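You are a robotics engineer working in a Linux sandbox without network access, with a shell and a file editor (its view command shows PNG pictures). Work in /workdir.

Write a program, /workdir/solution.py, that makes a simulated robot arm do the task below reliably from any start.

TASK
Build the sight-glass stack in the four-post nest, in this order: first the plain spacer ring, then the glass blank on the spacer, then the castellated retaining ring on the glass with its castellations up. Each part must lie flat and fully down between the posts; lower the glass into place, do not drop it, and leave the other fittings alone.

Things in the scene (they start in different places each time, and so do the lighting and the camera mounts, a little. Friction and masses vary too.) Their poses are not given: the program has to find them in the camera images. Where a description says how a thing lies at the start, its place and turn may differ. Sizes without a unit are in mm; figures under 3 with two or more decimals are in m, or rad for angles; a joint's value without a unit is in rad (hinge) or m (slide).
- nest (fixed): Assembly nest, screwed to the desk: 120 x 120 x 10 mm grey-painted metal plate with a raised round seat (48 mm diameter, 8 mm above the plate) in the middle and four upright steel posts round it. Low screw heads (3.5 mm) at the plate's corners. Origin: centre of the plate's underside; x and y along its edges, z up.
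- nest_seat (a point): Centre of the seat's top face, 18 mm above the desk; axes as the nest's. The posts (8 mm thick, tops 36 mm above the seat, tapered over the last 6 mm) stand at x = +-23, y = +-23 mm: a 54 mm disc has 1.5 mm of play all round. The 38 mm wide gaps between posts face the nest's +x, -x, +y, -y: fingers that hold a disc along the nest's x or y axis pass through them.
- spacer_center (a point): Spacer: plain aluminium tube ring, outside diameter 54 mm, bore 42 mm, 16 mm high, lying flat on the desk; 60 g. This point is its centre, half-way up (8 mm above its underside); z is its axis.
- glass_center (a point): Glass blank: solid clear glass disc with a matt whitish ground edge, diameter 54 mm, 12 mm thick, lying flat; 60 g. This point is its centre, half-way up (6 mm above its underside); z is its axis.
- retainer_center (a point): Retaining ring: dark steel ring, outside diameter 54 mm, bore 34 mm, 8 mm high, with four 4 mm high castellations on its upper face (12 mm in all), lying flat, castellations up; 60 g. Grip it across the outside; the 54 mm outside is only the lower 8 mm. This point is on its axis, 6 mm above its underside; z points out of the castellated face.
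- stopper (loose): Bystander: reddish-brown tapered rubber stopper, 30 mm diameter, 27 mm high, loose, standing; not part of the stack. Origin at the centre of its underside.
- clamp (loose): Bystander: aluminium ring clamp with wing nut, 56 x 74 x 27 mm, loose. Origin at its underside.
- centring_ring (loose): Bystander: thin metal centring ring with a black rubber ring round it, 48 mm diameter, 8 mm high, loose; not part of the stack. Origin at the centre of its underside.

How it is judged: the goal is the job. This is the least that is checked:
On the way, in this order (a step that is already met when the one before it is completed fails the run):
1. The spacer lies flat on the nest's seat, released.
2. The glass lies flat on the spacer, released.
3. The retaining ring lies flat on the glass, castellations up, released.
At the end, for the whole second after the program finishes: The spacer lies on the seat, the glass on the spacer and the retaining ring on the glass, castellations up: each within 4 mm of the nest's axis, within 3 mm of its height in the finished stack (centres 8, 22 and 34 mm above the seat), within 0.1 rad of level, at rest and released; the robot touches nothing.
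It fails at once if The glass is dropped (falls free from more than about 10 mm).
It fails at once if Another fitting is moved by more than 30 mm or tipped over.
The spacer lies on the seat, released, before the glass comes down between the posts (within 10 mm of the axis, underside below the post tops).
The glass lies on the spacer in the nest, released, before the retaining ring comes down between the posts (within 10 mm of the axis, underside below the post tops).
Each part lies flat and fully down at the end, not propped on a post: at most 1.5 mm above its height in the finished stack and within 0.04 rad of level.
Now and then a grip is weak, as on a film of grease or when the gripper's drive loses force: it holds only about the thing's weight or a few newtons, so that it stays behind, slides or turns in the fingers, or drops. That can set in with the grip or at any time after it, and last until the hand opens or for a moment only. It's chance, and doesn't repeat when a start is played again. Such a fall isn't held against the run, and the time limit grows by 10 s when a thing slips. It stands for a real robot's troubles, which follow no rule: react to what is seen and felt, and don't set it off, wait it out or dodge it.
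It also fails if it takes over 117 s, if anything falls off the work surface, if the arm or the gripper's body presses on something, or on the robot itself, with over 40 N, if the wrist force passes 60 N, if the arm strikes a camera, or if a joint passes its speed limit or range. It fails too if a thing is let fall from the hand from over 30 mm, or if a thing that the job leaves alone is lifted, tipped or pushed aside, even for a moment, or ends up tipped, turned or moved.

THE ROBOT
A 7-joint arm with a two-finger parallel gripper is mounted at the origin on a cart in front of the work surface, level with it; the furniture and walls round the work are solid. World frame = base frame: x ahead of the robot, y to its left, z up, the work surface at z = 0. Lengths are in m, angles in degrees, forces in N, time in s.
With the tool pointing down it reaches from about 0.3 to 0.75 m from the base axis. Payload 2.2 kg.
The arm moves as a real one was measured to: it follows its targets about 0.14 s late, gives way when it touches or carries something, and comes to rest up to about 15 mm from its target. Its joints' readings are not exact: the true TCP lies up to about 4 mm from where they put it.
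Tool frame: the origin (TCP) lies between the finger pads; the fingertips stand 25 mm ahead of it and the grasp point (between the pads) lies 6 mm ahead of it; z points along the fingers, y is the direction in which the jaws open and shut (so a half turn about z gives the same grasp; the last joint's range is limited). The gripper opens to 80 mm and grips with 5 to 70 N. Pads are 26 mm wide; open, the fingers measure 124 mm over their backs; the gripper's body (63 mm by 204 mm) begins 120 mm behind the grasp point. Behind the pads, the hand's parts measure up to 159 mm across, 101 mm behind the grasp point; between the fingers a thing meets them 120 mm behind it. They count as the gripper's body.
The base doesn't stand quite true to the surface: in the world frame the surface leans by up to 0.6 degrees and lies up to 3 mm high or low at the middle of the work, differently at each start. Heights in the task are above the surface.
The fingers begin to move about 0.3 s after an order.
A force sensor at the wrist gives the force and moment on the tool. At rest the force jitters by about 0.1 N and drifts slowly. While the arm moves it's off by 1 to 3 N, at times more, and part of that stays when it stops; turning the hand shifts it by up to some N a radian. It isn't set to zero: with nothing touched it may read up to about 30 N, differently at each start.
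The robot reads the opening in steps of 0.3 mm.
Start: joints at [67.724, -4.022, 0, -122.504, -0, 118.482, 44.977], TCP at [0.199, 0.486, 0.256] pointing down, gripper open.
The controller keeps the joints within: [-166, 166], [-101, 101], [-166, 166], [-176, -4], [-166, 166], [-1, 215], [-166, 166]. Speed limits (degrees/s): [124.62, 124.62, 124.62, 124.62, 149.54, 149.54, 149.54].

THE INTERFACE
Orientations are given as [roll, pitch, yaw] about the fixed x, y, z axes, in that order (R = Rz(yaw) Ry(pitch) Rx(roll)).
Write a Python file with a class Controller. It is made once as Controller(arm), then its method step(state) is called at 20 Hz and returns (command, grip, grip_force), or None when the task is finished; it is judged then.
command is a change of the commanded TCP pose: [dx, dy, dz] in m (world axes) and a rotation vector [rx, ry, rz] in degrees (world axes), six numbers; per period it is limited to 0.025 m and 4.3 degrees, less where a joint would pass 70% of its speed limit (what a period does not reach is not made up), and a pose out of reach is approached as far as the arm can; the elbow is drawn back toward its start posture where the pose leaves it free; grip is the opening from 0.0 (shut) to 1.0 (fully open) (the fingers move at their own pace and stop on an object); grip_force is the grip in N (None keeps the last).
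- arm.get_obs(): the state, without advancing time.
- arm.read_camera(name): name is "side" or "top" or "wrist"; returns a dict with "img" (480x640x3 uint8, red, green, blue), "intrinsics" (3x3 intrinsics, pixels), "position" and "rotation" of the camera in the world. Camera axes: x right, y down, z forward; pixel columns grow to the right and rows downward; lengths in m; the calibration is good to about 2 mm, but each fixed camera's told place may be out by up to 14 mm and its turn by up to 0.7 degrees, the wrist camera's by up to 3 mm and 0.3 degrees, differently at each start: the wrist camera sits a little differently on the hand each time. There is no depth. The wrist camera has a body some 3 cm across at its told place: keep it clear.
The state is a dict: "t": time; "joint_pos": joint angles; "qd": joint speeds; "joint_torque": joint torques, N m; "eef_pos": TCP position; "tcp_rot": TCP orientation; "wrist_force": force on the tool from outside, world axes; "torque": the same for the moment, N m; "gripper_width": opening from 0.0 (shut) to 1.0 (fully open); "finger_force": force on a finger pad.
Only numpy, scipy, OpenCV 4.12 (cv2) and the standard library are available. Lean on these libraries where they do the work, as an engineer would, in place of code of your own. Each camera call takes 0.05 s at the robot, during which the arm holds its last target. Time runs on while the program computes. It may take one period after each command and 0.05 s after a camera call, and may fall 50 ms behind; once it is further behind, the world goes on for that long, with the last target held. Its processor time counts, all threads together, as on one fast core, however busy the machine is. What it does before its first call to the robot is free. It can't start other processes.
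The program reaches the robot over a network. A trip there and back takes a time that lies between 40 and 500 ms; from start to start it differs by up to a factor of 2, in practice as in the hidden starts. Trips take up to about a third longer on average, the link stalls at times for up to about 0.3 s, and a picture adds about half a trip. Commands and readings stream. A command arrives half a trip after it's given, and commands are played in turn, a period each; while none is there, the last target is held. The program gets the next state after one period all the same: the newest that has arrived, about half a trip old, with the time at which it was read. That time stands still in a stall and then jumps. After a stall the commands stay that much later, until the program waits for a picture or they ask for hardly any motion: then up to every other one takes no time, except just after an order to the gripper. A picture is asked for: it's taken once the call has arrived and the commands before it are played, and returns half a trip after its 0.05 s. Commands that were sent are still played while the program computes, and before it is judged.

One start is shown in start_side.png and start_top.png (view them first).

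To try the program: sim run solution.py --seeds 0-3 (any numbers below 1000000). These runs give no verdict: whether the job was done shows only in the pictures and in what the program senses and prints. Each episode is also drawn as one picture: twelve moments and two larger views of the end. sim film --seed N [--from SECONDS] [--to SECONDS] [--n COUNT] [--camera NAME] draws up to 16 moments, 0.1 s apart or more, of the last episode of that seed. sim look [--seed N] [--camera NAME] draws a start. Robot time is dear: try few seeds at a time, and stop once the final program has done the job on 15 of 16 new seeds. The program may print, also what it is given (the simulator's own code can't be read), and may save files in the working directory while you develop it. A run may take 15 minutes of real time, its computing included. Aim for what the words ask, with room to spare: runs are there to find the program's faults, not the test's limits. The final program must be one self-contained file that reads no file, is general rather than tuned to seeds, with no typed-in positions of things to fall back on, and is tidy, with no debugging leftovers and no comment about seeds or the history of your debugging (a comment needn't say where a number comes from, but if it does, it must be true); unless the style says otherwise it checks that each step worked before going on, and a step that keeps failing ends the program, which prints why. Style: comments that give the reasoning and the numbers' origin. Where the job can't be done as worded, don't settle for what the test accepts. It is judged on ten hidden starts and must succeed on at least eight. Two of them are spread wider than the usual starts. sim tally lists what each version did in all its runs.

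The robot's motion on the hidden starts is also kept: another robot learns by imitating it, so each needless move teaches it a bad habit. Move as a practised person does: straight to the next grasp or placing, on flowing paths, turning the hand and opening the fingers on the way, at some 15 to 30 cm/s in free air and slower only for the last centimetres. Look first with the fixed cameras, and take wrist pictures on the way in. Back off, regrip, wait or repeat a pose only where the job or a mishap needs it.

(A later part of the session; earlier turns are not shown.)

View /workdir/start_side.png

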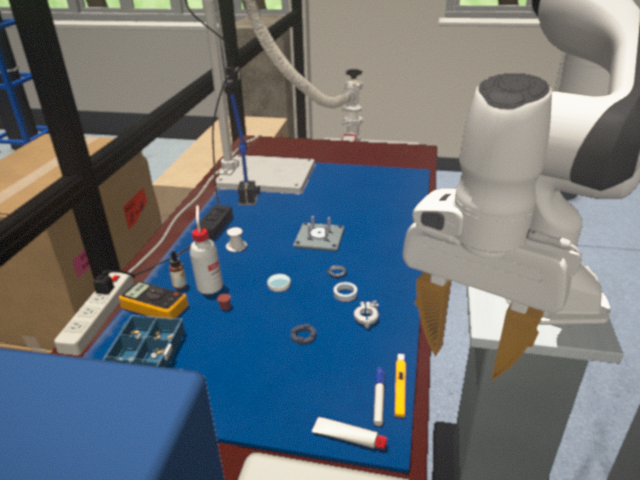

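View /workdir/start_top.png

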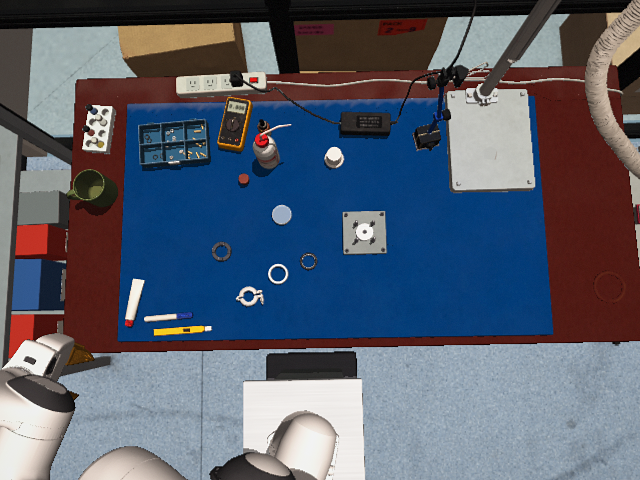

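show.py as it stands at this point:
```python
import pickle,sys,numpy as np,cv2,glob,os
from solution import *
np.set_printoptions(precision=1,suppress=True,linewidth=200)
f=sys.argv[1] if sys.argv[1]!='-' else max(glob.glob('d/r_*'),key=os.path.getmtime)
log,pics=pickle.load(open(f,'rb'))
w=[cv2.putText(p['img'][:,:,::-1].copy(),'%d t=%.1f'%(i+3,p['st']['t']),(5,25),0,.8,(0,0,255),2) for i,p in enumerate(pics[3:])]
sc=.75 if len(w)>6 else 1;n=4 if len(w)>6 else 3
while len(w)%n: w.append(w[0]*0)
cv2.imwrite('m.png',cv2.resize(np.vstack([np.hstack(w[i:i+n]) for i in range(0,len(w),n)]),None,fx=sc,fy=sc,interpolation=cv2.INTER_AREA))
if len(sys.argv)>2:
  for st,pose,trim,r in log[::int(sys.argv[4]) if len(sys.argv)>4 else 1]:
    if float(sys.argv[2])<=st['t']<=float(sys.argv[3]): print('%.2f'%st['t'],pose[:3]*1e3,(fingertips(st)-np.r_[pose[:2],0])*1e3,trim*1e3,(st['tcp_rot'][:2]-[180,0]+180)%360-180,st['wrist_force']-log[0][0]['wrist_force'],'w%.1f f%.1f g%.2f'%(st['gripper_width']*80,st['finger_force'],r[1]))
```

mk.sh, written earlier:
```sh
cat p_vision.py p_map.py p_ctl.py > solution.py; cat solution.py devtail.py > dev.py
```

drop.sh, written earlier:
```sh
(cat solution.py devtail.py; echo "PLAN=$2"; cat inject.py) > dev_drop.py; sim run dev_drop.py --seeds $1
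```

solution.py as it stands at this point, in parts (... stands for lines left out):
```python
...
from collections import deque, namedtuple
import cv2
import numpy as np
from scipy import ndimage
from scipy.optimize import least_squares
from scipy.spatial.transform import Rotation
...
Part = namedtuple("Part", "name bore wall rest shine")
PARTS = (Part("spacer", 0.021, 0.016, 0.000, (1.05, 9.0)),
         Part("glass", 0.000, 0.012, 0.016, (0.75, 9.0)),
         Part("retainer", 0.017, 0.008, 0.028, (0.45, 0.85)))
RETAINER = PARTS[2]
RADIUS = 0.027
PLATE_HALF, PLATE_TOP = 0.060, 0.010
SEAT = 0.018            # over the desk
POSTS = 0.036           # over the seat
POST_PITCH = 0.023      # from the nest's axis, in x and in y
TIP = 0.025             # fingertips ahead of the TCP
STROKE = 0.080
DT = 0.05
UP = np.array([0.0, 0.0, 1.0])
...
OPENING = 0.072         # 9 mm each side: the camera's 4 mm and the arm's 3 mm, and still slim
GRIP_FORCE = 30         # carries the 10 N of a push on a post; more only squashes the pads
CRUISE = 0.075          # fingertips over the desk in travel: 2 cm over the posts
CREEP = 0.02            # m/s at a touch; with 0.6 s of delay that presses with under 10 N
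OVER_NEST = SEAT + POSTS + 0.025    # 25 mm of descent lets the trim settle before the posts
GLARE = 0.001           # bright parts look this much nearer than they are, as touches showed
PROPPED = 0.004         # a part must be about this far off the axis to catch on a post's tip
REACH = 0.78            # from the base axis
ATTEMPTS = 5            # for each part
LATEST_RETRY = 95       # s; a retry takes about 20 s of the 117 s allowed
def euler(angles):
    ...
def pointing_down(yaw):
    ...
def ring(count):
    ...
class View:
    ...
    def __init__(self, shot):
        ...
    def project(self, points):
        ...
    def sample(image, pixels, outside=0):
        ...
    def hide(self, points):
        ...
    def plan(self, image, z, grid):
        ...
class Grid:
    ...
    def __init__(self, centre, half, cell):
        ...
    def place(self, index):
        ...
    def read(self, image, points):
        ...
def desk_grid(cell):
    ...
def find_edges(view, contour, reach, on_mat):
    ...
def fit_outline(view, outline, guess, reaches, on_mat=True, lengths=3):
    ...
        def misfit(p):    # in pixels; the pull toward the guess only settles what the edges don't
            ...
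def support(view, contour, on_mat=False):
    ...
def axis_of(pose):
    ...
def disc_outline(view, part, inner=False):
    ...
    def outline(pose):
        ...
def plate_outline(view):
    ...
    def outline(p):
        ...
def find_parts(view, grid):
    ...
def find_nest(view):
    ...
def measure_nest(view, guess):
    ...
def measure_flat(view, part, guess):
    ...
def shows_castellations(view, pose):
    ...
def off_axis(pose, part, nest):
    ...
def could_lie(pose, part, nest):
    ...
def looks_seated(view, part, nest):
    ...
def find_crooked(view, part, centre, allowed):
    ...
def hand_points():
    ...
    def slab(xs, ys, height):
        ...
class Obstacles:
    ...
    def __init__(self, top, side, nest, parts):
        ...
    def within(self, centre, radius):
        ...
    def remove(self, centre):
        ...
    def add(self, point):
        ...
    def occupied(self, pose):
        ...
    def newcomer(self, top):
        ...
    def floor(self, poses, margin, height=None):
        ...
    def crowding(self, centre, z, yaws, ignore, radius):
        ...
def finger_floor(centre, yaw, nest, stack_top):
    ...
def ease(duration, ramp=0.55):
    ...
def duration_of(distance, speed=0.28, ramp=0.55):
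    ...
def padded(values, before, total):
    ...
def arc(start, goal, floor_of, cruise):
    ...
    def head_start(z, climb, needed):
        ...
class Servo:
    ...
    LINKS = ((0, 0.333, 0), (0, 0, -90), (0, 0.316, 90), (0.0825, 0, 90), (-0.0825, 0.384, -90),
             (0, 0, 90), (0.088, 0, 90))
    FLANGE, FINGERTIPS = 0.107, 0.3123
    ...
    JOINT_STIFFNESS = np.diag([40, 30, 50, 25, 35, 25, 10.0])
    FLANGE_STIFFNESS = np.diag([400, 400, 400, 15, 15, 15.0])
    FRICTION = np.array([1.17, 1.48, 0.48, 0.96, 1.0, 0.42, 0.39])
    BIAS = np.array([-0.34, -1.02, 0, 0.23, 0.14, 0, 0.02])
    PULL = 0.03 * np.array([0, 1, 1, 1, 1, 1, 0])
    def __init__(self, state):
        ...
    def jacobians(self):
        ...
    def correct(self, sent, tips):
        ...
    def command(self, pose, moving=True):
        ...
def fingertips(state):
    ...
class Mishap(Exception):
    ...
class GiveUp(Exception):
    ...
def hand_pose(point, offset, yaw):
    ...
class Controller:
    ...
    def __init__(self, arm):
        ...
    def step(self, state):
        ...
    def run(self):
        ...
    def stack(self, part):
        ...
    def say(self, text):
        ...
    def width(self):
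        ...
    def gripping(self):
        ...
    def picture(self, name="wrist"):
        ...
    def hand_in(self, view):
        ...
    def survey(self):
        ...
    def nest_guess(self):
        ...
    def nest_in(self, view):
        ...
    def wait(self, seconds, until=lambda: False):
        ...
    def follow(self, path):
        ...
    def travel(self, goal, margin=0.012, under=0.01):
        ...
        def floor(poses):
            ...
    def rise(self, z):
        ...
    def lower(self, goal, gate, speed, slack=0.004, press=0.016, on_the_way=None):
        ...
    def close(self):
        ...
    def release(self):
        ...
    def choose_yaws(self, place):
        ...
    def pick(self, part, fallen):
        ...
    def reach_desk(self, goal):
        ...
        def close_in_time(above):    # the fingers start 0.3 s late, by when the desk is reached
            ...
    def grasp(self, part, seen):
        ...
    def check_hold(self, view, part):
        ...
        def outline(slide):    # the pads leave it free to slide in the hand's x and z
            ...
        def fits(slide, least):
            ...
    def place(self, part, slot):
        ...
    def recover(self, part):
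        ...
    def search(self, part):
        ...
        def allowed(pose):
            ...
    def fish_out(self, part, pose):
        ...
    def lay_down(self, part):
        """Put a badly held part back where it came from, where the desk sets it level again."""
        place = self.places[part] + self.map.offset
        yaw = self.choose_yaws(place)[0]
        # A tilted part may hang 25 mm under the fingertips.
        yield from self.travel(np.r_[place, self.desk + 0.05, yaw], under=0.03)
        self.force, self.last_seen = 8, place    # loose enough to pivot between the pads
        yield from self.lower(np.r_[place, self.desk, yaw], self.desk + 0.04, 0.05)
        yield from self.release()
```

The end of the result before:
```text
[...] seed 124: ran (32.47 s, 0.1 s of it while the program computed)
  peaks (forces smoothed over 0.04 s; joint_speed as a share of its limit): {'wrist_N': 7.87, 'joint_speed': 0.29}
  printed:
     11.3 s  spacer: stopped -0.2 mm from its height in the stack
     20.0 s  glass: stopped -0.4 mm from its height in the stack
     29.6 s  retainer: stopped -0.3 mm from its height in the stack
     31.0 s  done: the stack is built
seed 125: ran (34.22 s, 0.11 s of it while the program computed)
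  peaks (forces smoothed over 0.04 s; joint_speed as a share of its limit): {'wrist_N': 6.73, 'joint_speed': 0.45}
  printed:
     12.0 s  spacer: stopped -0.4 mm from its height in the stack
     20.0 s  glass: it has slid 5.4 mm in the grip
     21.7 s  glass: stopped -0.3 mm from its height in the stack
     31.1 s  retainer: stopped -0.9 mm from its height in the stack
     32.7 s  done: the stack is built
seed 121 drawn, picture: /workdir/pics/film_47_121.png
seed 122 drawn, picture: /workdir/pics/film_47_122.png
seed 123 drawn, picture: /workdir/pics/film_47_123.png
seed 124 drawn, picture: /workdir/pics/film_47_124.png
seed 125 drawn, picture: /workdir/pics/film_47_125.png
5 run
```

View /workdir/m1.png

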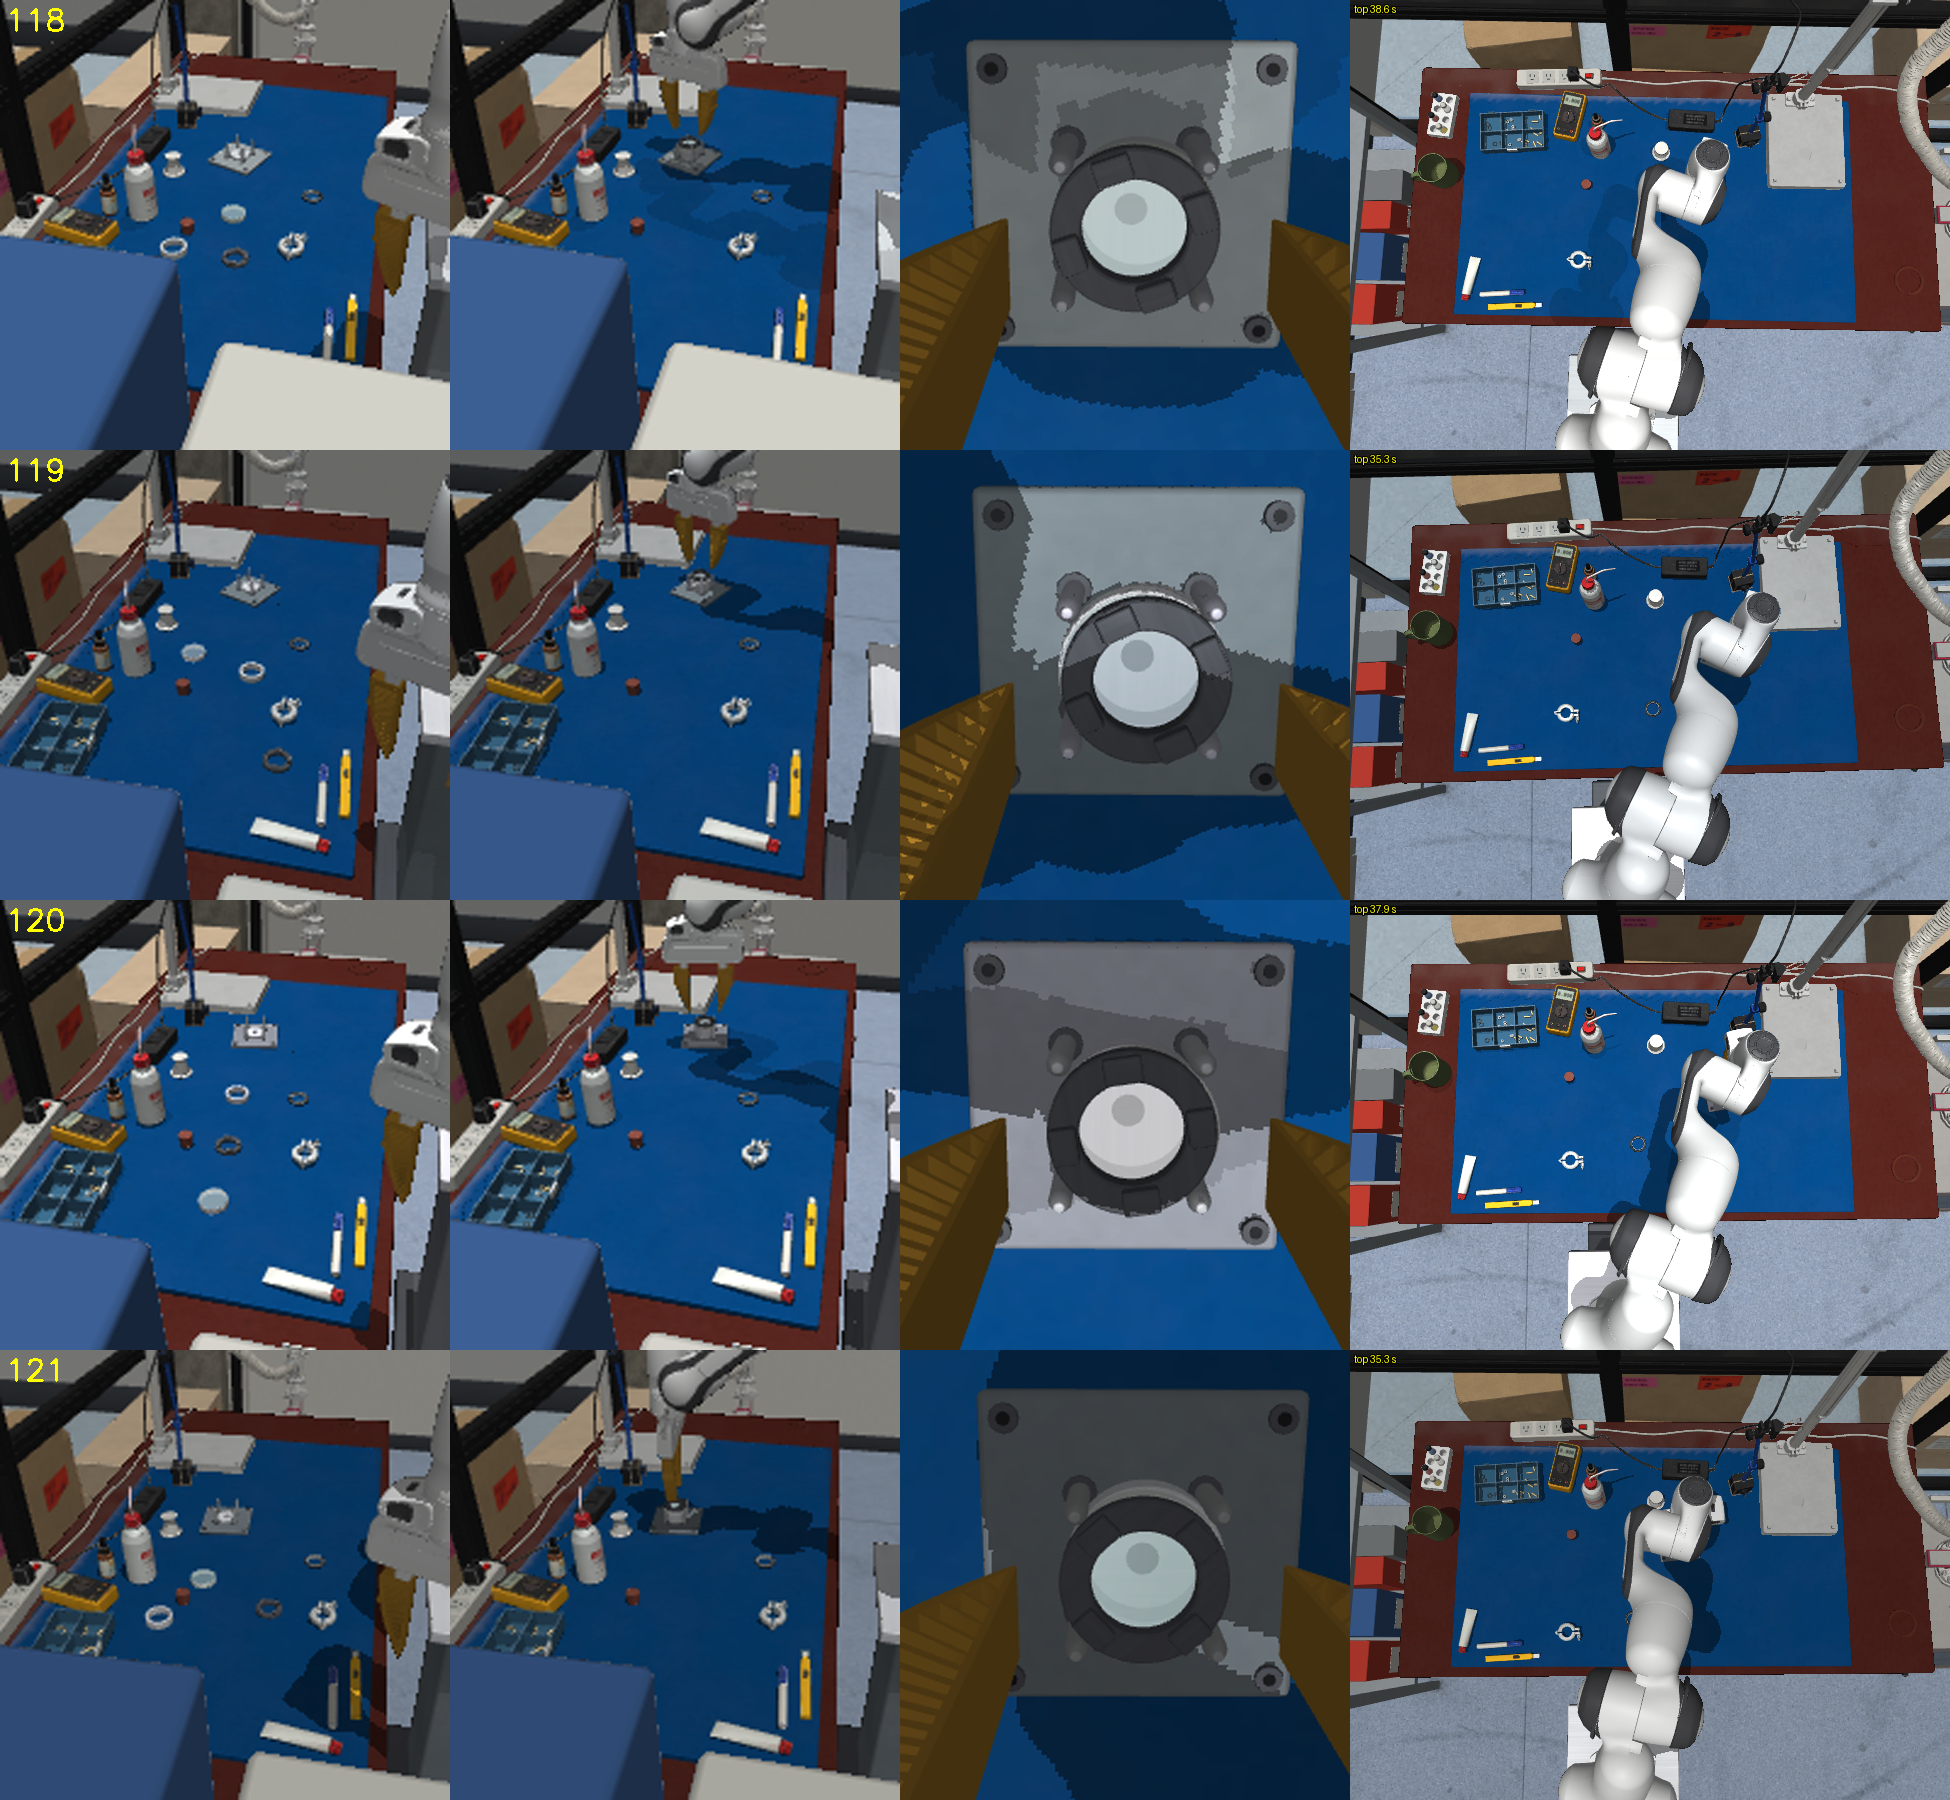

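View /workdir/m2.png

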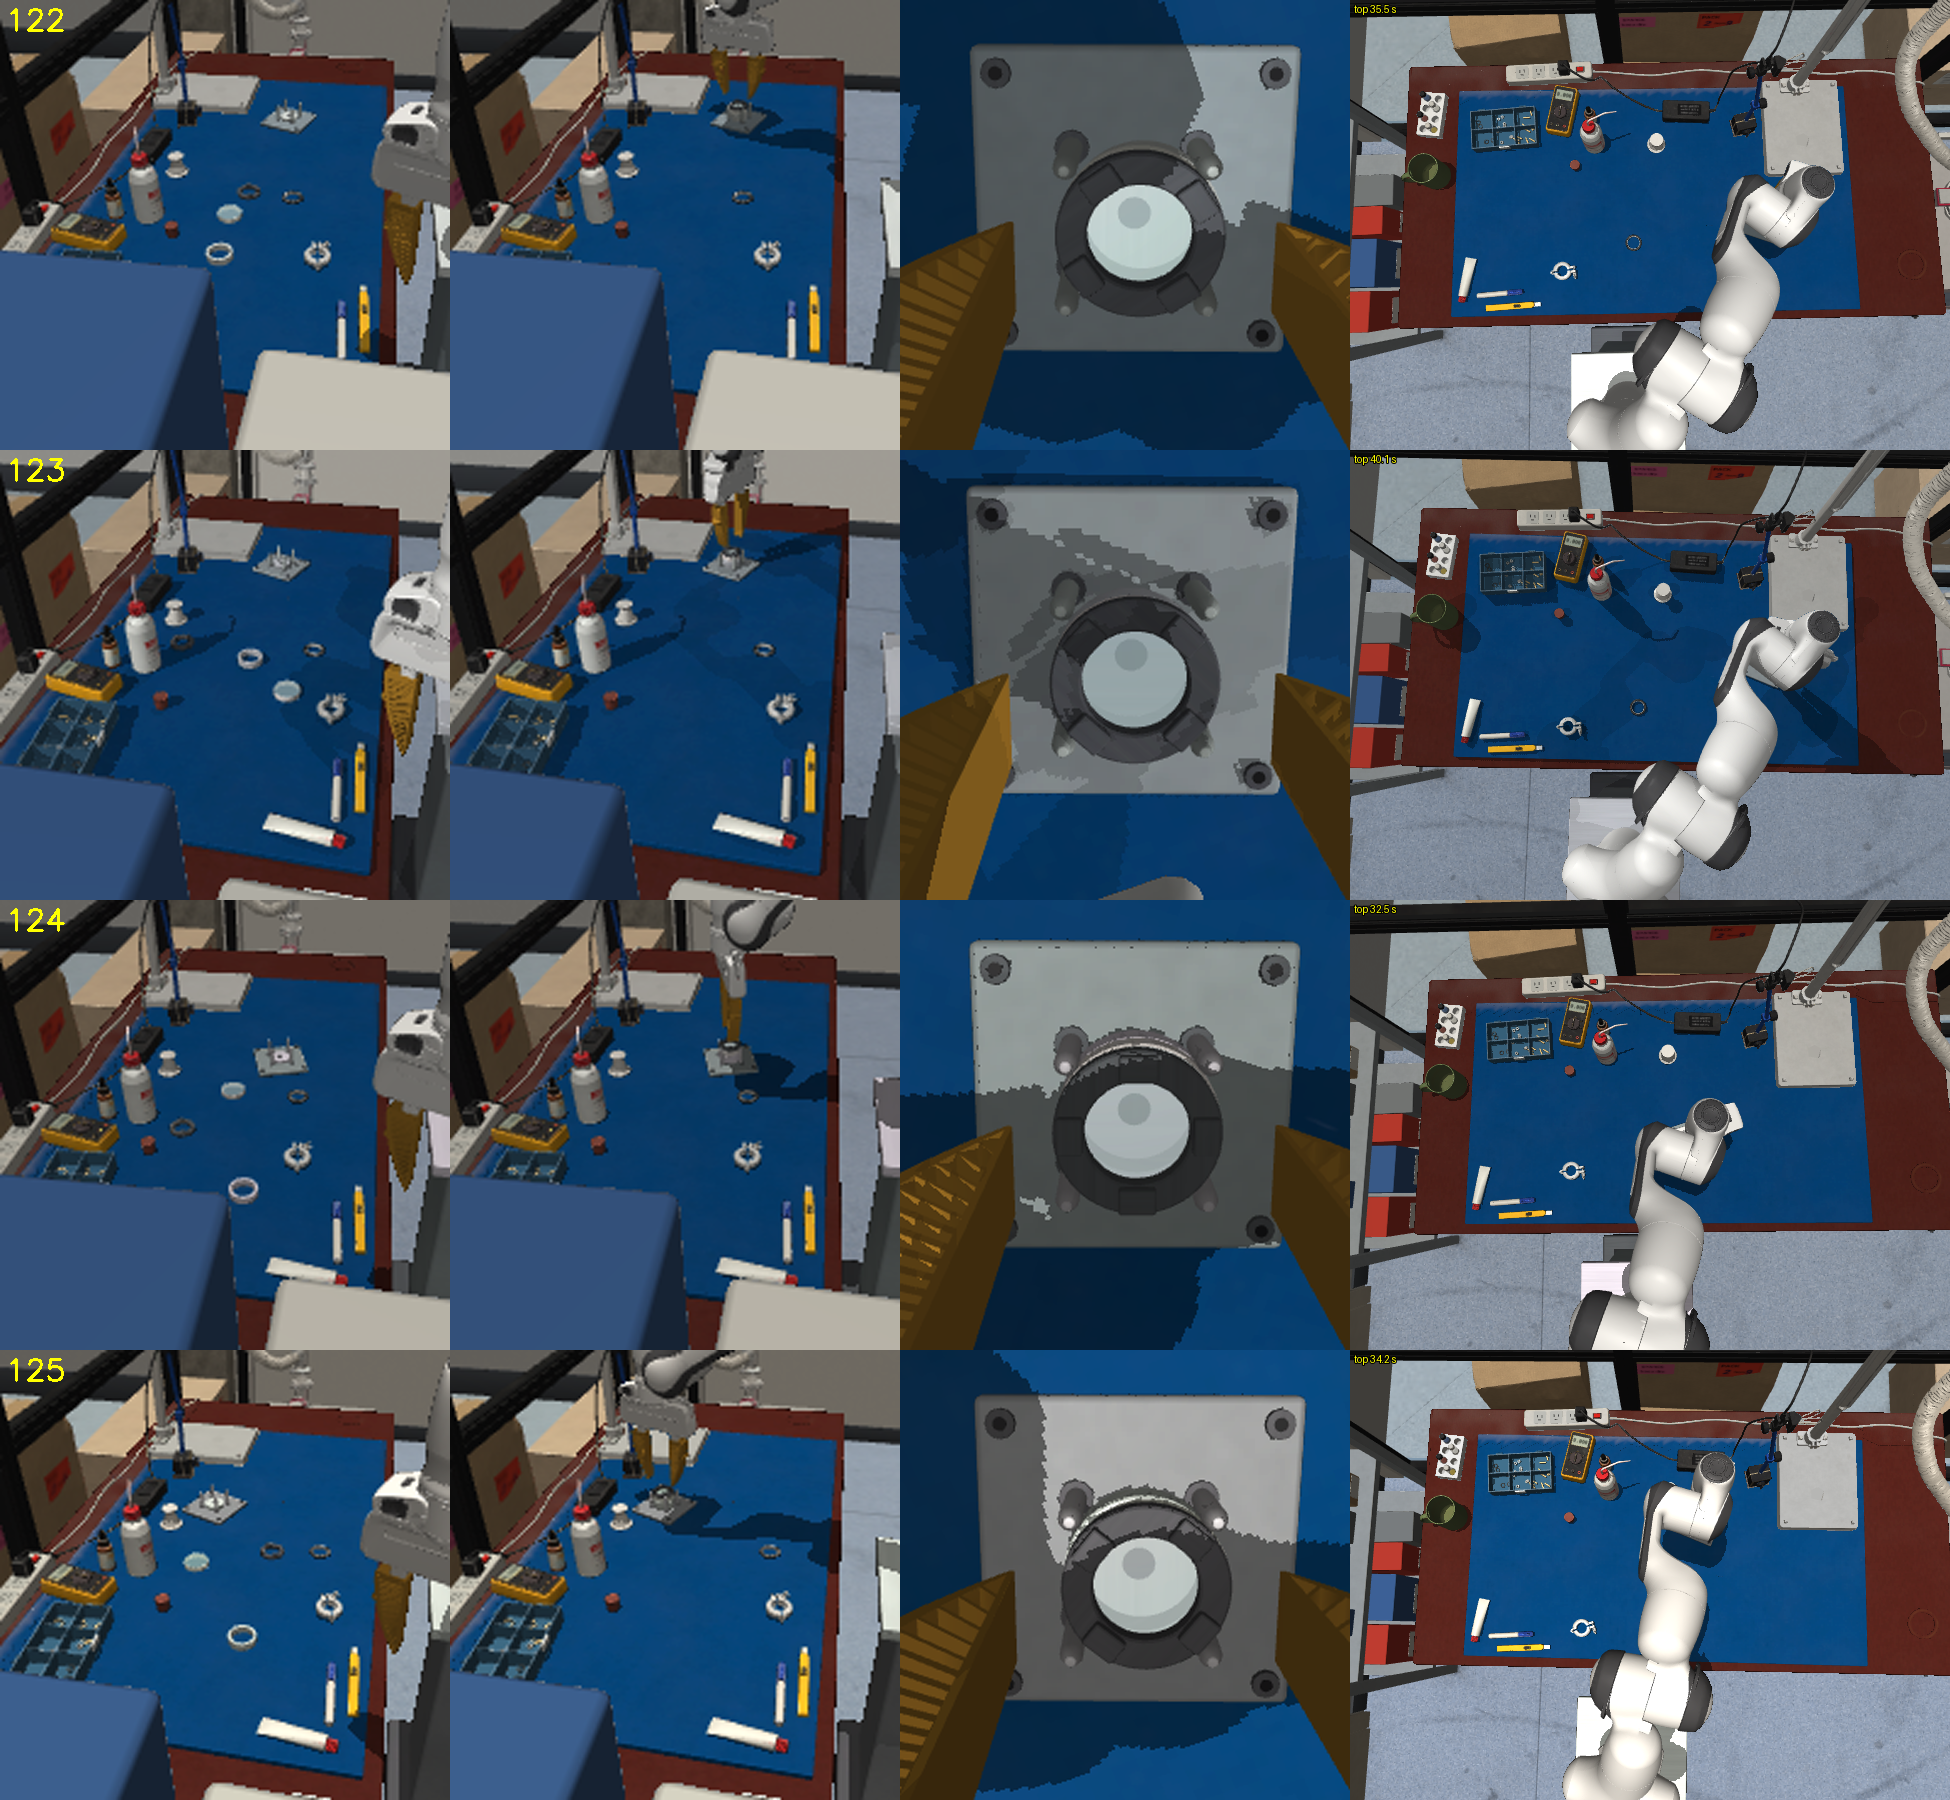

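```bash
cd /workdir && md5sum solution.py; sim tally | cut -c1-220; grep -n -i "seed\|debug\|DBG\|open(\|pickle\|TODO" solution.py; awk 'length>100' solution.py | wc -l
```

```text
b54a2d655fd5f7f8a3ca4fd83a08f257  solution.py
versions 1-2: 2 runs
version 3, dev.py: 1 runs, on seeds 3; peak wrist force 8 N, highest fall 0 mm, largest shift of a thing to be left alone 0 mm
version 4, dev.py: 1 runs, on seeds 3; peak wrist force 11 N, highest fall 0 mm, largest shift of a thing to be left alone 0 mm
version 5, dev.py: 6 runs, on seeds 1-2,5,17,23,41; peak wrist force 14 N, highest fall 0 mm, largest shift of a thing to be left alone 0 mm
version 6, dev_drop.py: 1 runs, on seeds 12; peak wrist force 12 N, highest fall 40 mm, largest shift of a thing to be left alone 0 mm
version 7, dev_drop.py: 2 runs, on seeds 13,16; peak wrist force 10 N, highest fall 46 mm, largest shift of a thing to be left alone 0 mm
version 8, dev_drop.py: 2 runs, on seeds 16,19; peak wrist force 10 N, highest fall 17 mm, largest shift of a thing to be left alone 0 mm
version 9, dev.py: 1 runs, on seeds 24; peak wrist force 10 N, highest fall 0 mm, largest shift of a thing to be left alone 0 mm
version 10, dev_drop.py: 1 runs, on seeds 19; peak wrist force 9 N, highest fall 19 mm, largest shift of a thing to be left alone 0 mm
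version 11, dev_drop.py: 1 runs, on seeds 19; peak wrist force 10 N, highest fall 19 mm, largest shift of a thing to be left alone 0 mm
version 12, solution.py: 10 runs, on seeds 100-109; peak wrist force 12 N, highest fall 0 mm, largest shift of a thing to be left alone 0 mm
version 13, dev.py: 2 runs, on seeds 104,106; peak wrist force 10 N, highest fall 22 mm, largest shift of a thing to be left alone 0 mm
version 14, solution.py as it stands: 17 runs, on seeds 106,110-125; peak wrist force 12 N, highest fall 0 mm, largest shift of a thing to be left alone 0 mm
0
```

```bash
cd /workdir && cat > t18.py <<'E'
import pickle,numpy as np
from solution import *
for f in ('d/r_33494_222558.pkl','d/r_31148_222897.pkl'):
    log,pics=pickle.load(open(f,'rb')); print(f); last=None
    for st,pose,trim,r in log:
        w=st['gripper_width']*80; key=(r[1],r[2],round(w/3),st['finger_force']>3,st['finger_force']>20)
        z=fingertips(st)[2]*1e3
        if key!=last and (r[1]==0 and w<57 or (last and last[0]!=r[1]) or st['finger_force']>.5): print('%.2f z %.1f cmdz %.1f w %.1f f %.1f | g %.2f F %s'%(st['t'],z,pose[2]*1e3,w,st['finger_force'],r[1],r[2]))
        last=key
E
python3 t18.py
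```

```text
d/r_33494_222558.pkl
6.12 z 12.5 cmdz 1.3 w 71.9 f 0.0 | g 0.00 F 30
6.83 z 1.1 cmdz 1.1 w 71.4 f 3.3 | g 0.00 F 30
6.86 z 1.3 cmdz 1.1 w 69.3 f 2.3 | g 0.00 F 30
6.91 z 1.4 cmdz 1.1 w 65.0 f 1.3 | g 0.00 F 30
6.96 z 1.3 cmdz 1.1 w 60.5 f 2.0 | g 0.00 F 30
7.03 z 1.2 cmdz 1.2 w 53.1 f 2.8 | g 0.00 F 30
7.62 z 1.3 cmdz 2.1 w 50.2 f 31.7 | g 0.00 F 30
11.78 z 18.3 cmdz 18.3 w 50.2 f 30.0 | g 0.90 F 30
12.42 z 18.2 cmdz 21.8 w 51.5 f 4.9 | g 0.90 F 30
17.08 z 13.7 cmdz 1.0 w 71.9 f 0.0 | g 0.00 F 30
17.82 z 3.0 cmdz 3.0 w 67.9 f 1.7 | g 0.00 F 30
17.88 z 3.0 cmdz 3.0 w 63.7 f 2.2 | g 0.00 F 30
17.92 z 2.9 cmdz 3.0 w 59.7 f 2.5 | g 0.00 F 30
17.97 z 2.9 cmdz 3.0 w 54.7 f 2.3 | g 0.90 F 30
18.63 z 3.1 cmdz 3.0 w 50.8 f 11.9 | g 0.90 F 30
19.38 z 3.4 cmdz 3.0 w 61.6 f 0.2 | g 0.00 F 30
20.22 z 3.3 cmdz 3.1 w 56.3 f 0.3 | g 0.00 F 30
20.86 z 3.3 cmdz 4.0 w 48.6 f 30.1 | g 0.00 F 30
25.72 z 34.6 cmdz 34.6 w 48.6 f 30.2 | g 0.90 F 30
26.51 z 34.4 cmdz 49.4 w 52.3 f 2.9 | g 0.90 F 30
30.32 z 18.2 cmdz 0.1 w 71.9 f 0.0 | g 0.00 F 30
31.07 z 1.2 cmdz 1.2 w 69.3 f 2.0 | g 0.00 F 30
31.12 z 1.3 cmdz 1.2 w 65.0 f 1.7 | g 0.00 F 30
31.18 z 1.2 cmdz 1.2 w 60.5 f 1.8 | g 0.00 F 30
31.23 z 1.1 cmdz 1.3 w 55.5 f 2.2 | g 0.00 F 30
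31.78 z 1.2 cmdz 2.1 w 47.6 f 30.3 | g 0.00 F 30
35.79 z 45.9 cmdz 45.9 w 47.6 f 31.6 | g 0.90 F 30
36.53 z 45.7 cmdz 59.7 w 50.0 f 9.9 | g 0.90 F 30
36.59 z 45.7 cmdz 65.3 w 54.5 f 0.8 | g 0.90 F 30
d/r_31148_222897.pkl
5.69 z 8.7 cmdz 1.8 w 71.9 f 0.0 | g 0.00 F 30
6.25 z 2.7 cmdz 2.7 w 71.9 f 3.0 | g 0.00 F 30
6.31 z 2.9 cmdz 2.7 w 69.3 f 1.5 | g 0.00 F 30
6.36 z 3.0 cmdz 2.7 w 65.0 f 0.5 | g 0.00 F 30
6.40 z 2.7 cmdz 2.7 w 61.3 f 1.8 | g 0.00 F 30
6.45 z 2.7 cmdz 2.8 w 56.3 f 2.1 | g 0.00 F 30
6.94 z 2.8 cmdz 3.7 w 50.2 f 31.5 | g 0.00 F 30
10.50 z 40.2 cmdz 23.8 w 51.5 f 4.7 | g 0.00 F 30
10.68 z 32.5 cmdz 20.8 w 48.4 f 30.0 | g 0.00 F 30
11.23 z 22.4 cmdz 22.5 w 48.4 f 30.0 | g 0.90 F 30
11.88 z 22.3 cmdz 25.8 w 49.7 f 14.4 | g 0.90 F 30
11.93 z 22.3 cmdz 29.9 w 52.3 f 1.1 | g 0.90 F 30
16.28 z 12.7 cmdz 4.8 w 71.9 f 0.0 | g 0.00 F 30
16.88 z 3.9 cmdz -2.7 w 70.3 f 1.4 | g 0.00 F 30
16.93 z 4.2 cmdz -3.2 w 66.6 f 0.8 | g 0.00 F 30
16.98 z 4.2 cmdz -3.7 w 62.1 f 0.8 | g 0.00 F 30
17.04 z 3.9 cmdz 3.9 w 56.3 f 1.5 | g 0.00 F 30
17.09 z 3.8 cmdz 4.0 w 51.5 f 8.3 | g 0.00 F 30
17.56 z 3.8 cmdz 4.8 w 48.9 f 30.2 | g 0.00 F 30
23.32 z 83.2 cmdz 53.0 w 48.6 f 30.0 | g 0.00 F 8
23.61 z 53.0 cmdz 45.1 w 51.0 f 7.9 | g 0.00 F 8
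25.28 z 4.0 cmdz 4.0 w 51.0 f 9.8 | g 0.90 F 8
25.88 z 4.1 cmdz 4.1 w 51.0 f 9.9 | g 0.90 F 30
25.93 z 4.1 cmdz 5.0 w 52.6 f 3.0 | g 0.90 F 30
25.98 z 4.1 cmdz 7.1 w 56.6 f 1.3 | g 0.90 F 30
26.02 z 4.1 cmdz 11.0 w 61.1 f 1.4 | g 0.90 F 30
26.04 z 4.1 cmdz 16.7 w 62.7 f 1.4 | g 0.90 F 30
26.09 z 4.1 cmdz 24.0 w 67.4 f 1.4 | g 0.90 F 30
26.17 z 4.0 cmdz 32.4 w 71.1 f 1.5 | g 0.90 F 30
28.72 z 17.3 cmdz 4.4 w 71.9 f 0.0 | g 0.00 F 30
29.43 z 4.2 cmdz 4.1 w 68.7 f 0.9 | g 0.00 F 30
29.48 z 4.3 cmdz 4.1 w 64.2 f 0.7 | g 0.00 F 30
29.53 z 4.0 cmdz 4.1 w 58.9 f 1.3 | g 0.00 F 30
29.58 z 3.8 cmdz 4.2 w 53.9 f 1.8 | g 0.00 F 30
30.07 z 4.3 cmdz 5.0 w 48.6 f 30.2 | g 0.00 F 30
35.71 z 83.1 cmdz 53.5 w 48.6 f 30.0 | g 0.00 F 8
36.01 z 52.2 cmdz 45.6 w 51.3 f 8.0 | g 0.00 F 8
37.65 z 4.1 cmdz 4.1 w 51.0 f 9.7 | g 0.90 F 8
38.21 z 4.1 cmdz 4.2 w 51.0 f 9.9 | g 0.90 F 30
38.31 z 4.1 cmdz 7.2 w 53.9 f 1.4 | g 0.90 F 30
38.36 z 4.1 cmdz 11.1 w 57.9 f 1.4 | g 0.90 F 30
38.40 z 4.1 cmdz 16.8 w 61.9 f 1.4 | g 0.90 F 30
38.44 z 4.1 cmdz 24.1 w 65.8 f 1.4 | g 0.90 F 30
38.56 z 4.1 cmdz 41.7 w 71.4 f 1.5 | g 0.90 F 30
40.97 z 19.4 cmdz 4.5 w 71.9 f 0.0 | g 0.00 F 30
41.85 z 4.1 cmdz 4.1 w 69.3 f 1.2 | g 0.00 F 30
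41.90 z 4.4 cmdz 4.1 w 65.0 f 0.6 | g 0.00 F 30
41.97 z 4.1 cmdz 4.1 w 58.9 f 1.2 | g 0.00 F 30
42.04 z 3.9 cmdz 4.2 w 51.5 f 8.4 | g 0.00 F 30
42.77 z 4.2 cmdz 5.0 w 48.6 f 30.2 | g 0.00 F 30
48.42 z 83.1 cmdz 53.5 w 48.6 f 30.0 | g 0.00 F 8
48.69 z 54.8 cmdz 45.6 w 50.2 f 7.6 | g 0.00 F 8
50.43 z 4.0 cmdz 4.0 w 51.0 f 9.9 | g 0.90 F 8
50.98 z 4.1 cmdz 4.1 w 51.0 f 10.0 | g 0.90 F 30
51.03 z 4.1 cmdz 5.0 w 53.1 f 2.0 | g 0.90 F 30
51.08 z 4.1 cmdz 7.1 w 57.1 f 1.4 | g 0.90 F 30
51.12 z 4.1 cmdz 11.0 w 61.1 f 1.4 | g 0.90 F 30
51.17 z 4.1 cmdz 16.7 w 65.8 f 1.5 | g 0.90 F 30
51.23 z 4.1 cmdz 24.1 w 69.8 f 1.5 | g 0.90 F 30
51.28 z 4.1 cmdz 32.6 w 71.4 f 1.6 | g 0.90 F 30
53.91 z 12.5 cmdz 4.4 w 71.9 f 0.0 | g 0.00 F 30
54.55 z 4.3 cmdz 4.2 w 67.4 f 0.8 | g 0.00 F 30
54.61 z 4.3 cmdz 4.2 w 62.1 f 0.8 | g 0.00 F 30
54.65 z 4.0 cmdz 4.2 w 58.2 f 1.4 | g 0.00 F 30
54.70 z 3.9 cmdz 4.2 w 53.1 f 2.4 | g 0.00 F 30
55.11 z 4.3 cmdz 5.1 w 48.6 f 30.1 | g 0.00 F 30
60.03 z 34.0 cmdz 34.0 w 48.6 f 31.5 | g 0.90 F 30
61.58 z 33.9 cmdz 34.1 w 50.5 f 12.3 | g 0.90 F 30
65.17 z 9.8 cmdz 0.0 w 71.9 f 0.0 | g 0.00 F 30
65.81 z 1.0 cmdz 0.8 w 67.9 f 1.1 | g 0.00 F 30
65.93 z 0.9 cmdz 0.9 w 56.3 f 1.6 | g 0.00 F 30
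66.37 z 1.1 cmdz 1.7 w 47.6 f 30.4 | g 0.00 F 30
70.28 z 78.5 cmdz 50.3 w 47.6 f 30.0 | g 0.00 F 8
70.53 z 56.2 cmdz 43.7 w 49.2 f 7.7 | g 0.00 F 8
70.58 z 52.3 cmdz 42.4 w 50.2 f 8.0 | g 0.00 F 8
70.84 z 44.1 cmdz 31.5 w 47.6 f 6.0 | g 0.00 F 8
70.88 z 43.7 cmdz 29.0 w 39.4 f 0.0 | g 0.00 F 8
70.93 z 43.3 cmdz 43.3 w 29.3 f 0.0 | g 0.00 F 8
70.98 z 42.8 cmdz 43.3 w 19.3 f 0.0 | g 0.90 F 8
74.12 z 8.3 cmdz -0.6 w 71.9 f 0.0 | g 0.00 F 30
74.70 z 0.8 cmdz 0.8 w 69.3 f 1.4 | g 0.00 F 30
74.74 z 1.1 cmdz 0.8 w 65.8 f 0.8 | g 0.00 F 30
74.79 z 1.0 cmdz 0.8 w 61.3 f 0.9 | g 0.00 F 30
74.85 z 0.6 cmdz 0.8 w 55.5 f 2.2 | g 0.00 F 30
75.26 z 1.0 cmdz 1.7 w 47.1 f 30.3 | g 0.00 F 30
78.90 z 46.1 cmdz 46.2 w 47.1 f 31.6 | g 0.90 F 30
80.19 z 45.9 cmdz 46.3 w 49.4 f 11.3 | g 0.90 F 30
80.24 z 45.9 cmdz 47.5 w 53.1 f 1.0 | g 0.90 F 30
```

```bash
cd /workdir && python3 - <<'E'
s=open('p_ctl.py').read()
a=s[s.index("        self.force, self.last_seen = 8, place"):]
s=s.replace(a,'''        self.last_seen, goal = place, np.r_[place, self.desk, yaw]
        above = yield from self.lower(goal, self.desk + 0.04, 0.04)
        if above > 0.006 and self.gripping():
            # Its low edge is on the desk, so it can't fall: ease the grip to let it pivot flat.
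            self.force = 8
            yield from self.lower(goal, self.desk + 0.04, 0.04)
        yield from self.release()
''')
open('p_ctl.py','w').write(s)
E
sh mk.sh; tail -18 solution.py; sh drop.sh 19 "[(1,.10)]"; python3 show.py - 24 37 4
```

```text
        yield from self.wait(0.25)
        if not self.gripping():
            raise Mishap("the grasp missed")
        self.held = np.zeros(3)    # held, but just how doesn't matter on the way to the mat

    def lay_down(self, part):
        """Put a badly held part back where it came from, where the desk sets it level again."""
        place = self.places[part] + self.map.offset
        yaw = self.choose_yaws(place)[0]
        # A tilted part may hang 25 mm under the fingertips.
        yield from self.travel(np.r_[place, self.desk + 0.05, yaw], under=0.03)
        self.last_seen, goal = place, np.r_[place, self.desk, yaw]
        above = yield from self.lower(goal, self.desk + 0.04, 0.04)
        if above > 0.006 and self.gripping():
            # Its low edge is on the desk, so it can't fall: ease the grip to let it pivot flat.
            self.force = 8
            yield from self.lower(goal, self.desk + 0.04, 0.04)
        yield from self.release()
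seed 19: ran (86.2 s, 0.61 s of it while the program computed)
  peaks (forces smoothed over 0.04 s; joint_speed as a share of its limit): {'wrist_N': 13.47, 'joint_speed': 0.32}
  printed:
      6.9 s  spacer: gripped
     11.6 s  spacer: stopped -0.2 mm from its height in the stack
     12.1 s  the spacer is seated
     18.2 s  glass: gripped
    inject (1, 0.1) 20.075
     21.3 s  glass: it slipped out of the fingers
     23.2 s  glass: it lies crooked; taking it out
     42.0 s  glass: gripped
     47.3 s  glass: stopped +6.4 mm from its height in the stack
     47.3 s  glass: it isn't fully down
     61.6 s  glass: gripped
     62.6 s  glass: it slipped out of the fingers
     68.3 s  glass: gripped
     73.4 s  glass: stopped -0.7 mm from its height in the stack
     73.9 s  the glass is seated
     79.2 s  retainer: gripped
     83.1 s  retainer: stopped -0.6 mm from its height in the stack
     84.7 s  the retainer is seated
     84.7 s  done: the stack is built
    saved /workdir/d/r_33291_224236.pkl
seed 19 drawn, picture: /workdir/pics/film_48_19.png
1 run
24.05 [ 416.  -182.4  126.4] [ -3.6  -2.8 138.9] [ 0. -0.] [-0.3 -0.2] [ 0.3  0.2 -0.2] w80.1 f0.0 g1.00
24.25 [ 416.5 -181.9  102.2] [ -4.   -2.8 138.8] [ 0. -0.] [-0.2 -0.3] [ 0.3  0.1 -0. ] w80.1 f0.0 g1.00
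24.46 [ 416.5 -181.9   89.6] [ -3.6  -0.9 134.8] [ 0. -0.] [ 0.  -0.2] [ 0.3 -0.1  0. ] w80.1 f0.0 g1.00
24.68 [ 416.5 -181.9   85. ] [  0.7   1.3 117.7] [ 0. -0.] [-0.4 -0.4] [ 1.4  0.9 -0.6] w80.1 f0.0 g1.00
24.84 [ 416.5 -181.9   75. ] [-1.1  1.5 97. ] [ 0. -0.] [-0.2 -0.3] [ 0.1 -0.1 -0.6] w80.1 f0.0 g1.00
25.03 [ 416.5 -181.9   65. ] [-1.9  1.  86. ] [ 0. -0.] [ 0.1 -0.1] [-0.2 -0.   0.3] w80.1 f0.0 g1.00
25.27 [ 416.5 -181.9   55. ] [-0.4  0.7 81. ] [ 0. -0.] [-0.1 -0.2] [ 0.5  0.6 -0.1] w80.1 f0.0 g1.00
25.46 [ 416.5 -181.9   45.3] [-0.7  0.9 74. ] [ 0. -0.] [-0.1 -0.2] [-0.   0.  -0.3] w80.1 f0.0 g1.00
25.65 [ 416.5 -181.9   39.6] [-0.7  1.  64.9] [ 0. -0.] [-0.1 -0.1] [ 0.1 -0.4  0.1] w80.1 f0.0 g1.00
25.88 [ 416.5 -181.9   35.9] [-0.8  1.  53.4] [ 0. -0.] [-0.1 -0.1] [0.1 0.1 0. ] w80.1 f0.0 g1.00
26.05 [ 416.5 -181.9   35.9] [-0.8  0.9 45.3] [ 0. -0.] [-0.1 -0.1] [ 0.5  0.7 -0. ] w80.1 f0.0 g1.00
26.27 [ 416.5 -181.9   35.9] [-0.9  0.8 38.9] [ 0. -0.] [-0. -0.] [ 0.5 -0.1 -0.1] w80.1 f0.0 g1.00
26.46 [ 416.5 -181.9   35.9] [-0.9  0.7 36.3] [ 0. -0.] [ 0. -0.] [ 0.4 -0.5 -0.4] w80.1 f0.0 g1.00
26.66 [ 416.5 -181.9   35.9] [-0.9  0.8 36.1] [ 0. -0.] [ 0. -0.] [ 0.3 -0.1  0.1] w80.1 f0.0 g1.00
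26.80 [ 416.5 -181.9   36.1] [-0.9  0.8 36.1] [ 0. -0.] [ 0. -0.] [ 0.5  0.1 -0.1] w80.1 f0.0 g1.00
27.06 [ 416.5 -181.9   36.1] [-0.8  0.9 36.1] [ 0. -0.] [ 0.  -0.1] [ 0.3 -0.1 -0.1] w80.1 f0.0 g0.00
27.12 [ 416.5 -181.9   36.1] [-0.8  0.9 36.1] [ 0. -0.] [ 0.  -0.1] [ 0.3 -0.3 -0.1] w80.1 f0.0 g0.00
27.47 [ 416.5 -181.9   36.1] [-0.8  0.9 36.1] [ 0. -0.] [ 0.  -0.1] [ 0.3 -0.3 -0.1] w80.1 f0.0 g0.00
27.62 [ 416.5 -181.9   36.1] [-0.8  1.  36.1] [ 0. -0.] [ 0.  -0.1] [0.3 0.  0. ] w78.5 f0.0 g0.00
27.88 [ 416.5 -181.9   36.1] [-0.8  1.  36.1] [ 0. -0.] [ 0.  -0.1] [ 0.4 -0.1 -0. ] w55.2 f0.0 g0.00
28.01 [ 416.5 -181.9   36.1] [-0.6  1.  36.1] [ 0. -0.] [ 0.  -0.1] [ 0.1 -0.1  1. ] w43.1 f30.1 g0.00
28.26 [ 416.5 -181.9   44.3] [-0.7  0.9 36.1] [ 0. -0.] [ 0.  -0.1] [-0.  -0.1  1.3] w42.0 f30.0 g0.00
28.47 [ 416.5 -181.9   73.2] [-0.7  0.9 36.1] [ 0. -0.] [ 0.  -0.2] [-0.   0.   1.6] w42.0 f30.0 g0.00
28.62 [ 416.7 -181.3   87.6] [-0.8  0.2 36.1] [ 0. -0.] [ 0.  -0.2] [-0.1 -0.1  1.5] w42.0 f30.0 g0.00
28.86 [ 420.6 -165.1   87.7] [ -6.5 -15.1  41.1] [ 0. -0.] [ 0.4 -0. ] [-0.   0.9 -1.2] w41.5 f30.0 g0.00
29.07 [ 431.1 -121.8   87.7] [-14.6 -59.4  69.3] [ 0. -0.] [0.6 0.1] [ 1.1  0.2 -0.6] w41.0 f30.0 g0.00
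29.27 [444.  -68.4  87.7] [ -25.2 -111.5   90.4] [ 0. -0.] [-0.  -0.2] [-0.4 -0.5 -0.2] w41.0 f30.0 g0.00
29.46 [456.9 -15.   87.7] [ -35.3 -147.5   90.4] [ 0. -0.] [ 0.1 -0.1] [-0.  -1.2 -0.6] w41.0 f30.0 g0.00
29.63 [469.8  38.4  87.7] [ -40.1 -164.    87. ] [ 0. -0.] [ 0.4 -0.1] [ 0.6 -0.5 -2. ] w41.0 f30.0 g0.00
29.86 [482.8  91.8  87.7] [ -39.4 -154.3   86.7] [ 0. -0.] [0.3 0. ] [ 1.   0.  -1.3] w41.0 f30.0 g0.00
30.07 [495.7 145.2  87.7] [ -39.8 -150.    88.9] [ 0. -0.] [-0.  -0.1] [ 1.2 -1.4  0.5] w41.0 f30.0 g0.00
30.27 [508.6 198.6  87.7] [ -41.2 -150.9   89.8] [ 0. -0.] [-0.  -0.2] [ 1.3  0.8 -0.6] w41.0 f30.0 g0.00
30.48 [521.4 251.4  87.7] [ -41.9 -152.1   90. ] [ 0. -0.] [-0.2 -0. ] [ 0.7 -0.3 -1.4] w41.0 f30.0 g0.00
30.68 [530.4 288.6  86.4] [ -38.8 -137.    90.2] [ 0. -0.] [-0.2 -0. ] [-0.3 -1.7  0.3] w41.0 f30.0 g0.00
30.83 [532.8 298.7  67.8] [ -31.5 -105.6   90.3] [ 0. -0.] [-0.2 -0. ] [ 1.5  0.3 -0.4] w41.0 f30.0 g0.00
31.07 [532.8 298.8  53.8] [-17.1 -43.6  90.2] [ 0. -0.] [-0.2 -0.1] [ 0.2  1.2 -3.3] w41.0 f30.0 g0.00
31.20 [532.8 298.8  50.3] [-11.  -17.5  88.7] [ 0. -0.] [-0.  -0.2] [-0.6  1.5  0.4] w41.0 f30.0 g0.00
31.45 [532.8 298.8  45. ] [-3.6  1.4 68.7] [ 0. -0.] [ 0.1 -0.3] [-0.3 -0.  -1.8] w41.0 f30.0 g0.00
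31.63 [532.8 298.8  37.7] [-3.1 -0.8 50.3] [ 0. -0.] [ 0.4 -0. ] [ 1.1 -1.  -0.9] w41.0 f30.0 g0.00
31.85 [532.8 298.8  29.7] [-2.6 -1.8 45.8] [2.  1.2] [ 0.4 -0. ] [ 0.   0.2 -0.9] w41.0 f30.0 g0.00
32.05 [532.8 298.8  21.7] [-2.  -1.4 43.8] [2.1 1.5] [ 0.2 -0. ] [ 0.1  0.6 -0.5] w41.0 f30.0 g0.00
32.21 [532.8 298.8  13.7] [-1.8 -1.  38.8] [2.1 1.5] [ 0.2 -0.1] [ 0.6  0.1 -0.6] w41.0 f30.0 g0.00
32.48 [532.8 298.8   7.7] [-0.5 -0.2 27.3] [2.1 1.5] [ 0.2 -0. ] [ 0.6 -0.2  0.3] w41.0 f30.0 g0.00
32.63 [532.8 298.8   3.7] [ 0.4  0.6 20.7] [2.1 1.5] [ 0.2 -0. ] [ 0.1 -0.3 -0.3] w41.0 f30.0 g0.00
32.87 [532.8 298.8  -0.3] [ 0.9  1.1 12. ] [2.1 1.5] [ 0.2 -0.1] [-0.6  0.1  2.6] w41.5 f30.0 g0.00
33.08 [532.8 298.8  -2.3] [ 2.   1.5 11.4] [2.1 1.5] [ 0.1 -0.1] [-0.5  0.   3.7] w42.6 f30.0 g0.00
33.27 [532.8 298.8  -4.3] [ 2.5  1.9 10.8] [2.1 1.5] [-0.  -0.2] [-0.8 -0.2  5. ] w42.8 f30.0 g0.00
33.47 [532.8 298.8  -6.3] [ 3.   2.2 10.4] [2.1 1.5] [-0.1 -0.3] [-1.1 -0.2  6.8] w43.1 f30.0 g0.00
33.66 [532.8 298.8  -8.3] [ 3.3  2.4 10.2] [2.1 1.5] [-0.2 -0.3] [-1.4 -0.6  7.8] w43.1 f30.0 g0.00
33.85 [532.8 298.8   9.9] [3.7 2.6 9.9] [2.1 1.5] [-0.2 -0.4] [-1.2 -0.3  8.9] w43.1 f30.0 g0.00
34.05 [532.8 298.8   9.9] [4.  2.8 9.7] [2.1 1.5] [-0.3 -0.4] [-1.7 -0.6  9.8] w43.4 f30.0 g0.00
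34.24 [532.8 298.8   9.9] [4.3 3.  9.5] [2.1 1.5] [-0.3 -0.5] [-1.6 -0.5 10.5] w43.4 f30.0 g0.00
34.44 [532.8 298.8   5.9] [ 5.4  3.4 10.1] [2.1 1.5] [-0.3 -0.6] [0.1 0.2 1.7] w47.6 f8.0 g0.00
34.65 [532.8 298.8   1.9] [ 5.4  3.4 10.1] [2.1 1.5] [-0.2 -0.7] [ 0.1 -0.2  1.7] w47.6 f8.0 g0.00
34.88 [532.8 298.8  -1.6] [ 5.4  3.4 10. ] [2.1 1.5] [-0.2 -0.7] [0.1 0.  2. ] w47.6 f8.0 g0.00
35.08 [532.8 298.8  -3.6] [5.2 3.4 9.7] [2.1 1.5] [-0.2 -0.6] [0.6 0.1 3.1] w47.6 f8.0 g0.00
35.27 [532.8 298.8  -5.6] [5.2 3.7 9.1] [2.1 1.5] [-0.2 -0.6] [-0.3  0.8  4.8] w47.8 f8.0 g0.00
35.47 [532.8 298.8  -7.6] [5.3 4.1 8.6] [2.1 1.5] [-0.3 -0.7] [-0.3  0.1  6. ] w47.8 f8.0 g0.00
35.67 [532.8 298.8  -9.6] [5.3 4.3 8.2] [2.1 1.5] [-0.3 -0.7] [-0.2 -0.1  6.8] w47.8 f8.0 g0.00
35.88 [532.8 298.8 -11.6] [5.3 4.6 7.7] [2.1 1.5] [-0.3 -0.7] [-0.6  0.2  7.7] w48.1 f8.0 g0.00
36.07 [532.8 298.8 -12.3] [5.4 4.9 7.1] [2.1 1.5] [-0.3 -0.7] [-0.9  0.5  8.2] w48.1 f8.0 g0.00
36.26 [532.8 298.8 -12.3] [5.4 5.2 6.3] [2.1 1.5] [-0.3 -0.8] [-1.3  0.6  9.5] w48.4 f8.0 g0.00
36.45 [532.8 298.8 -12.3] [5.4 5.5 5.4] [2.1 1.5] [-0.3 -0.8] [-1.3  0.1  9.2] w48.6 f8.0 g0.00
36.64 [532.8 298.8 -12.3] [5.2 5.7 4.7] [2.1 1.5] [-0.3 -0.8] [-1.6  0.1  9.6] w48.9 f8.0 g0.00
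36.86 [532.8 298.8 -12.3] [5.2 5.8 4.7] [2.1 1.5] [-0.3 -0.8] [-1.6  0.1  9.9] w48.9 f8.0 g0.00
```

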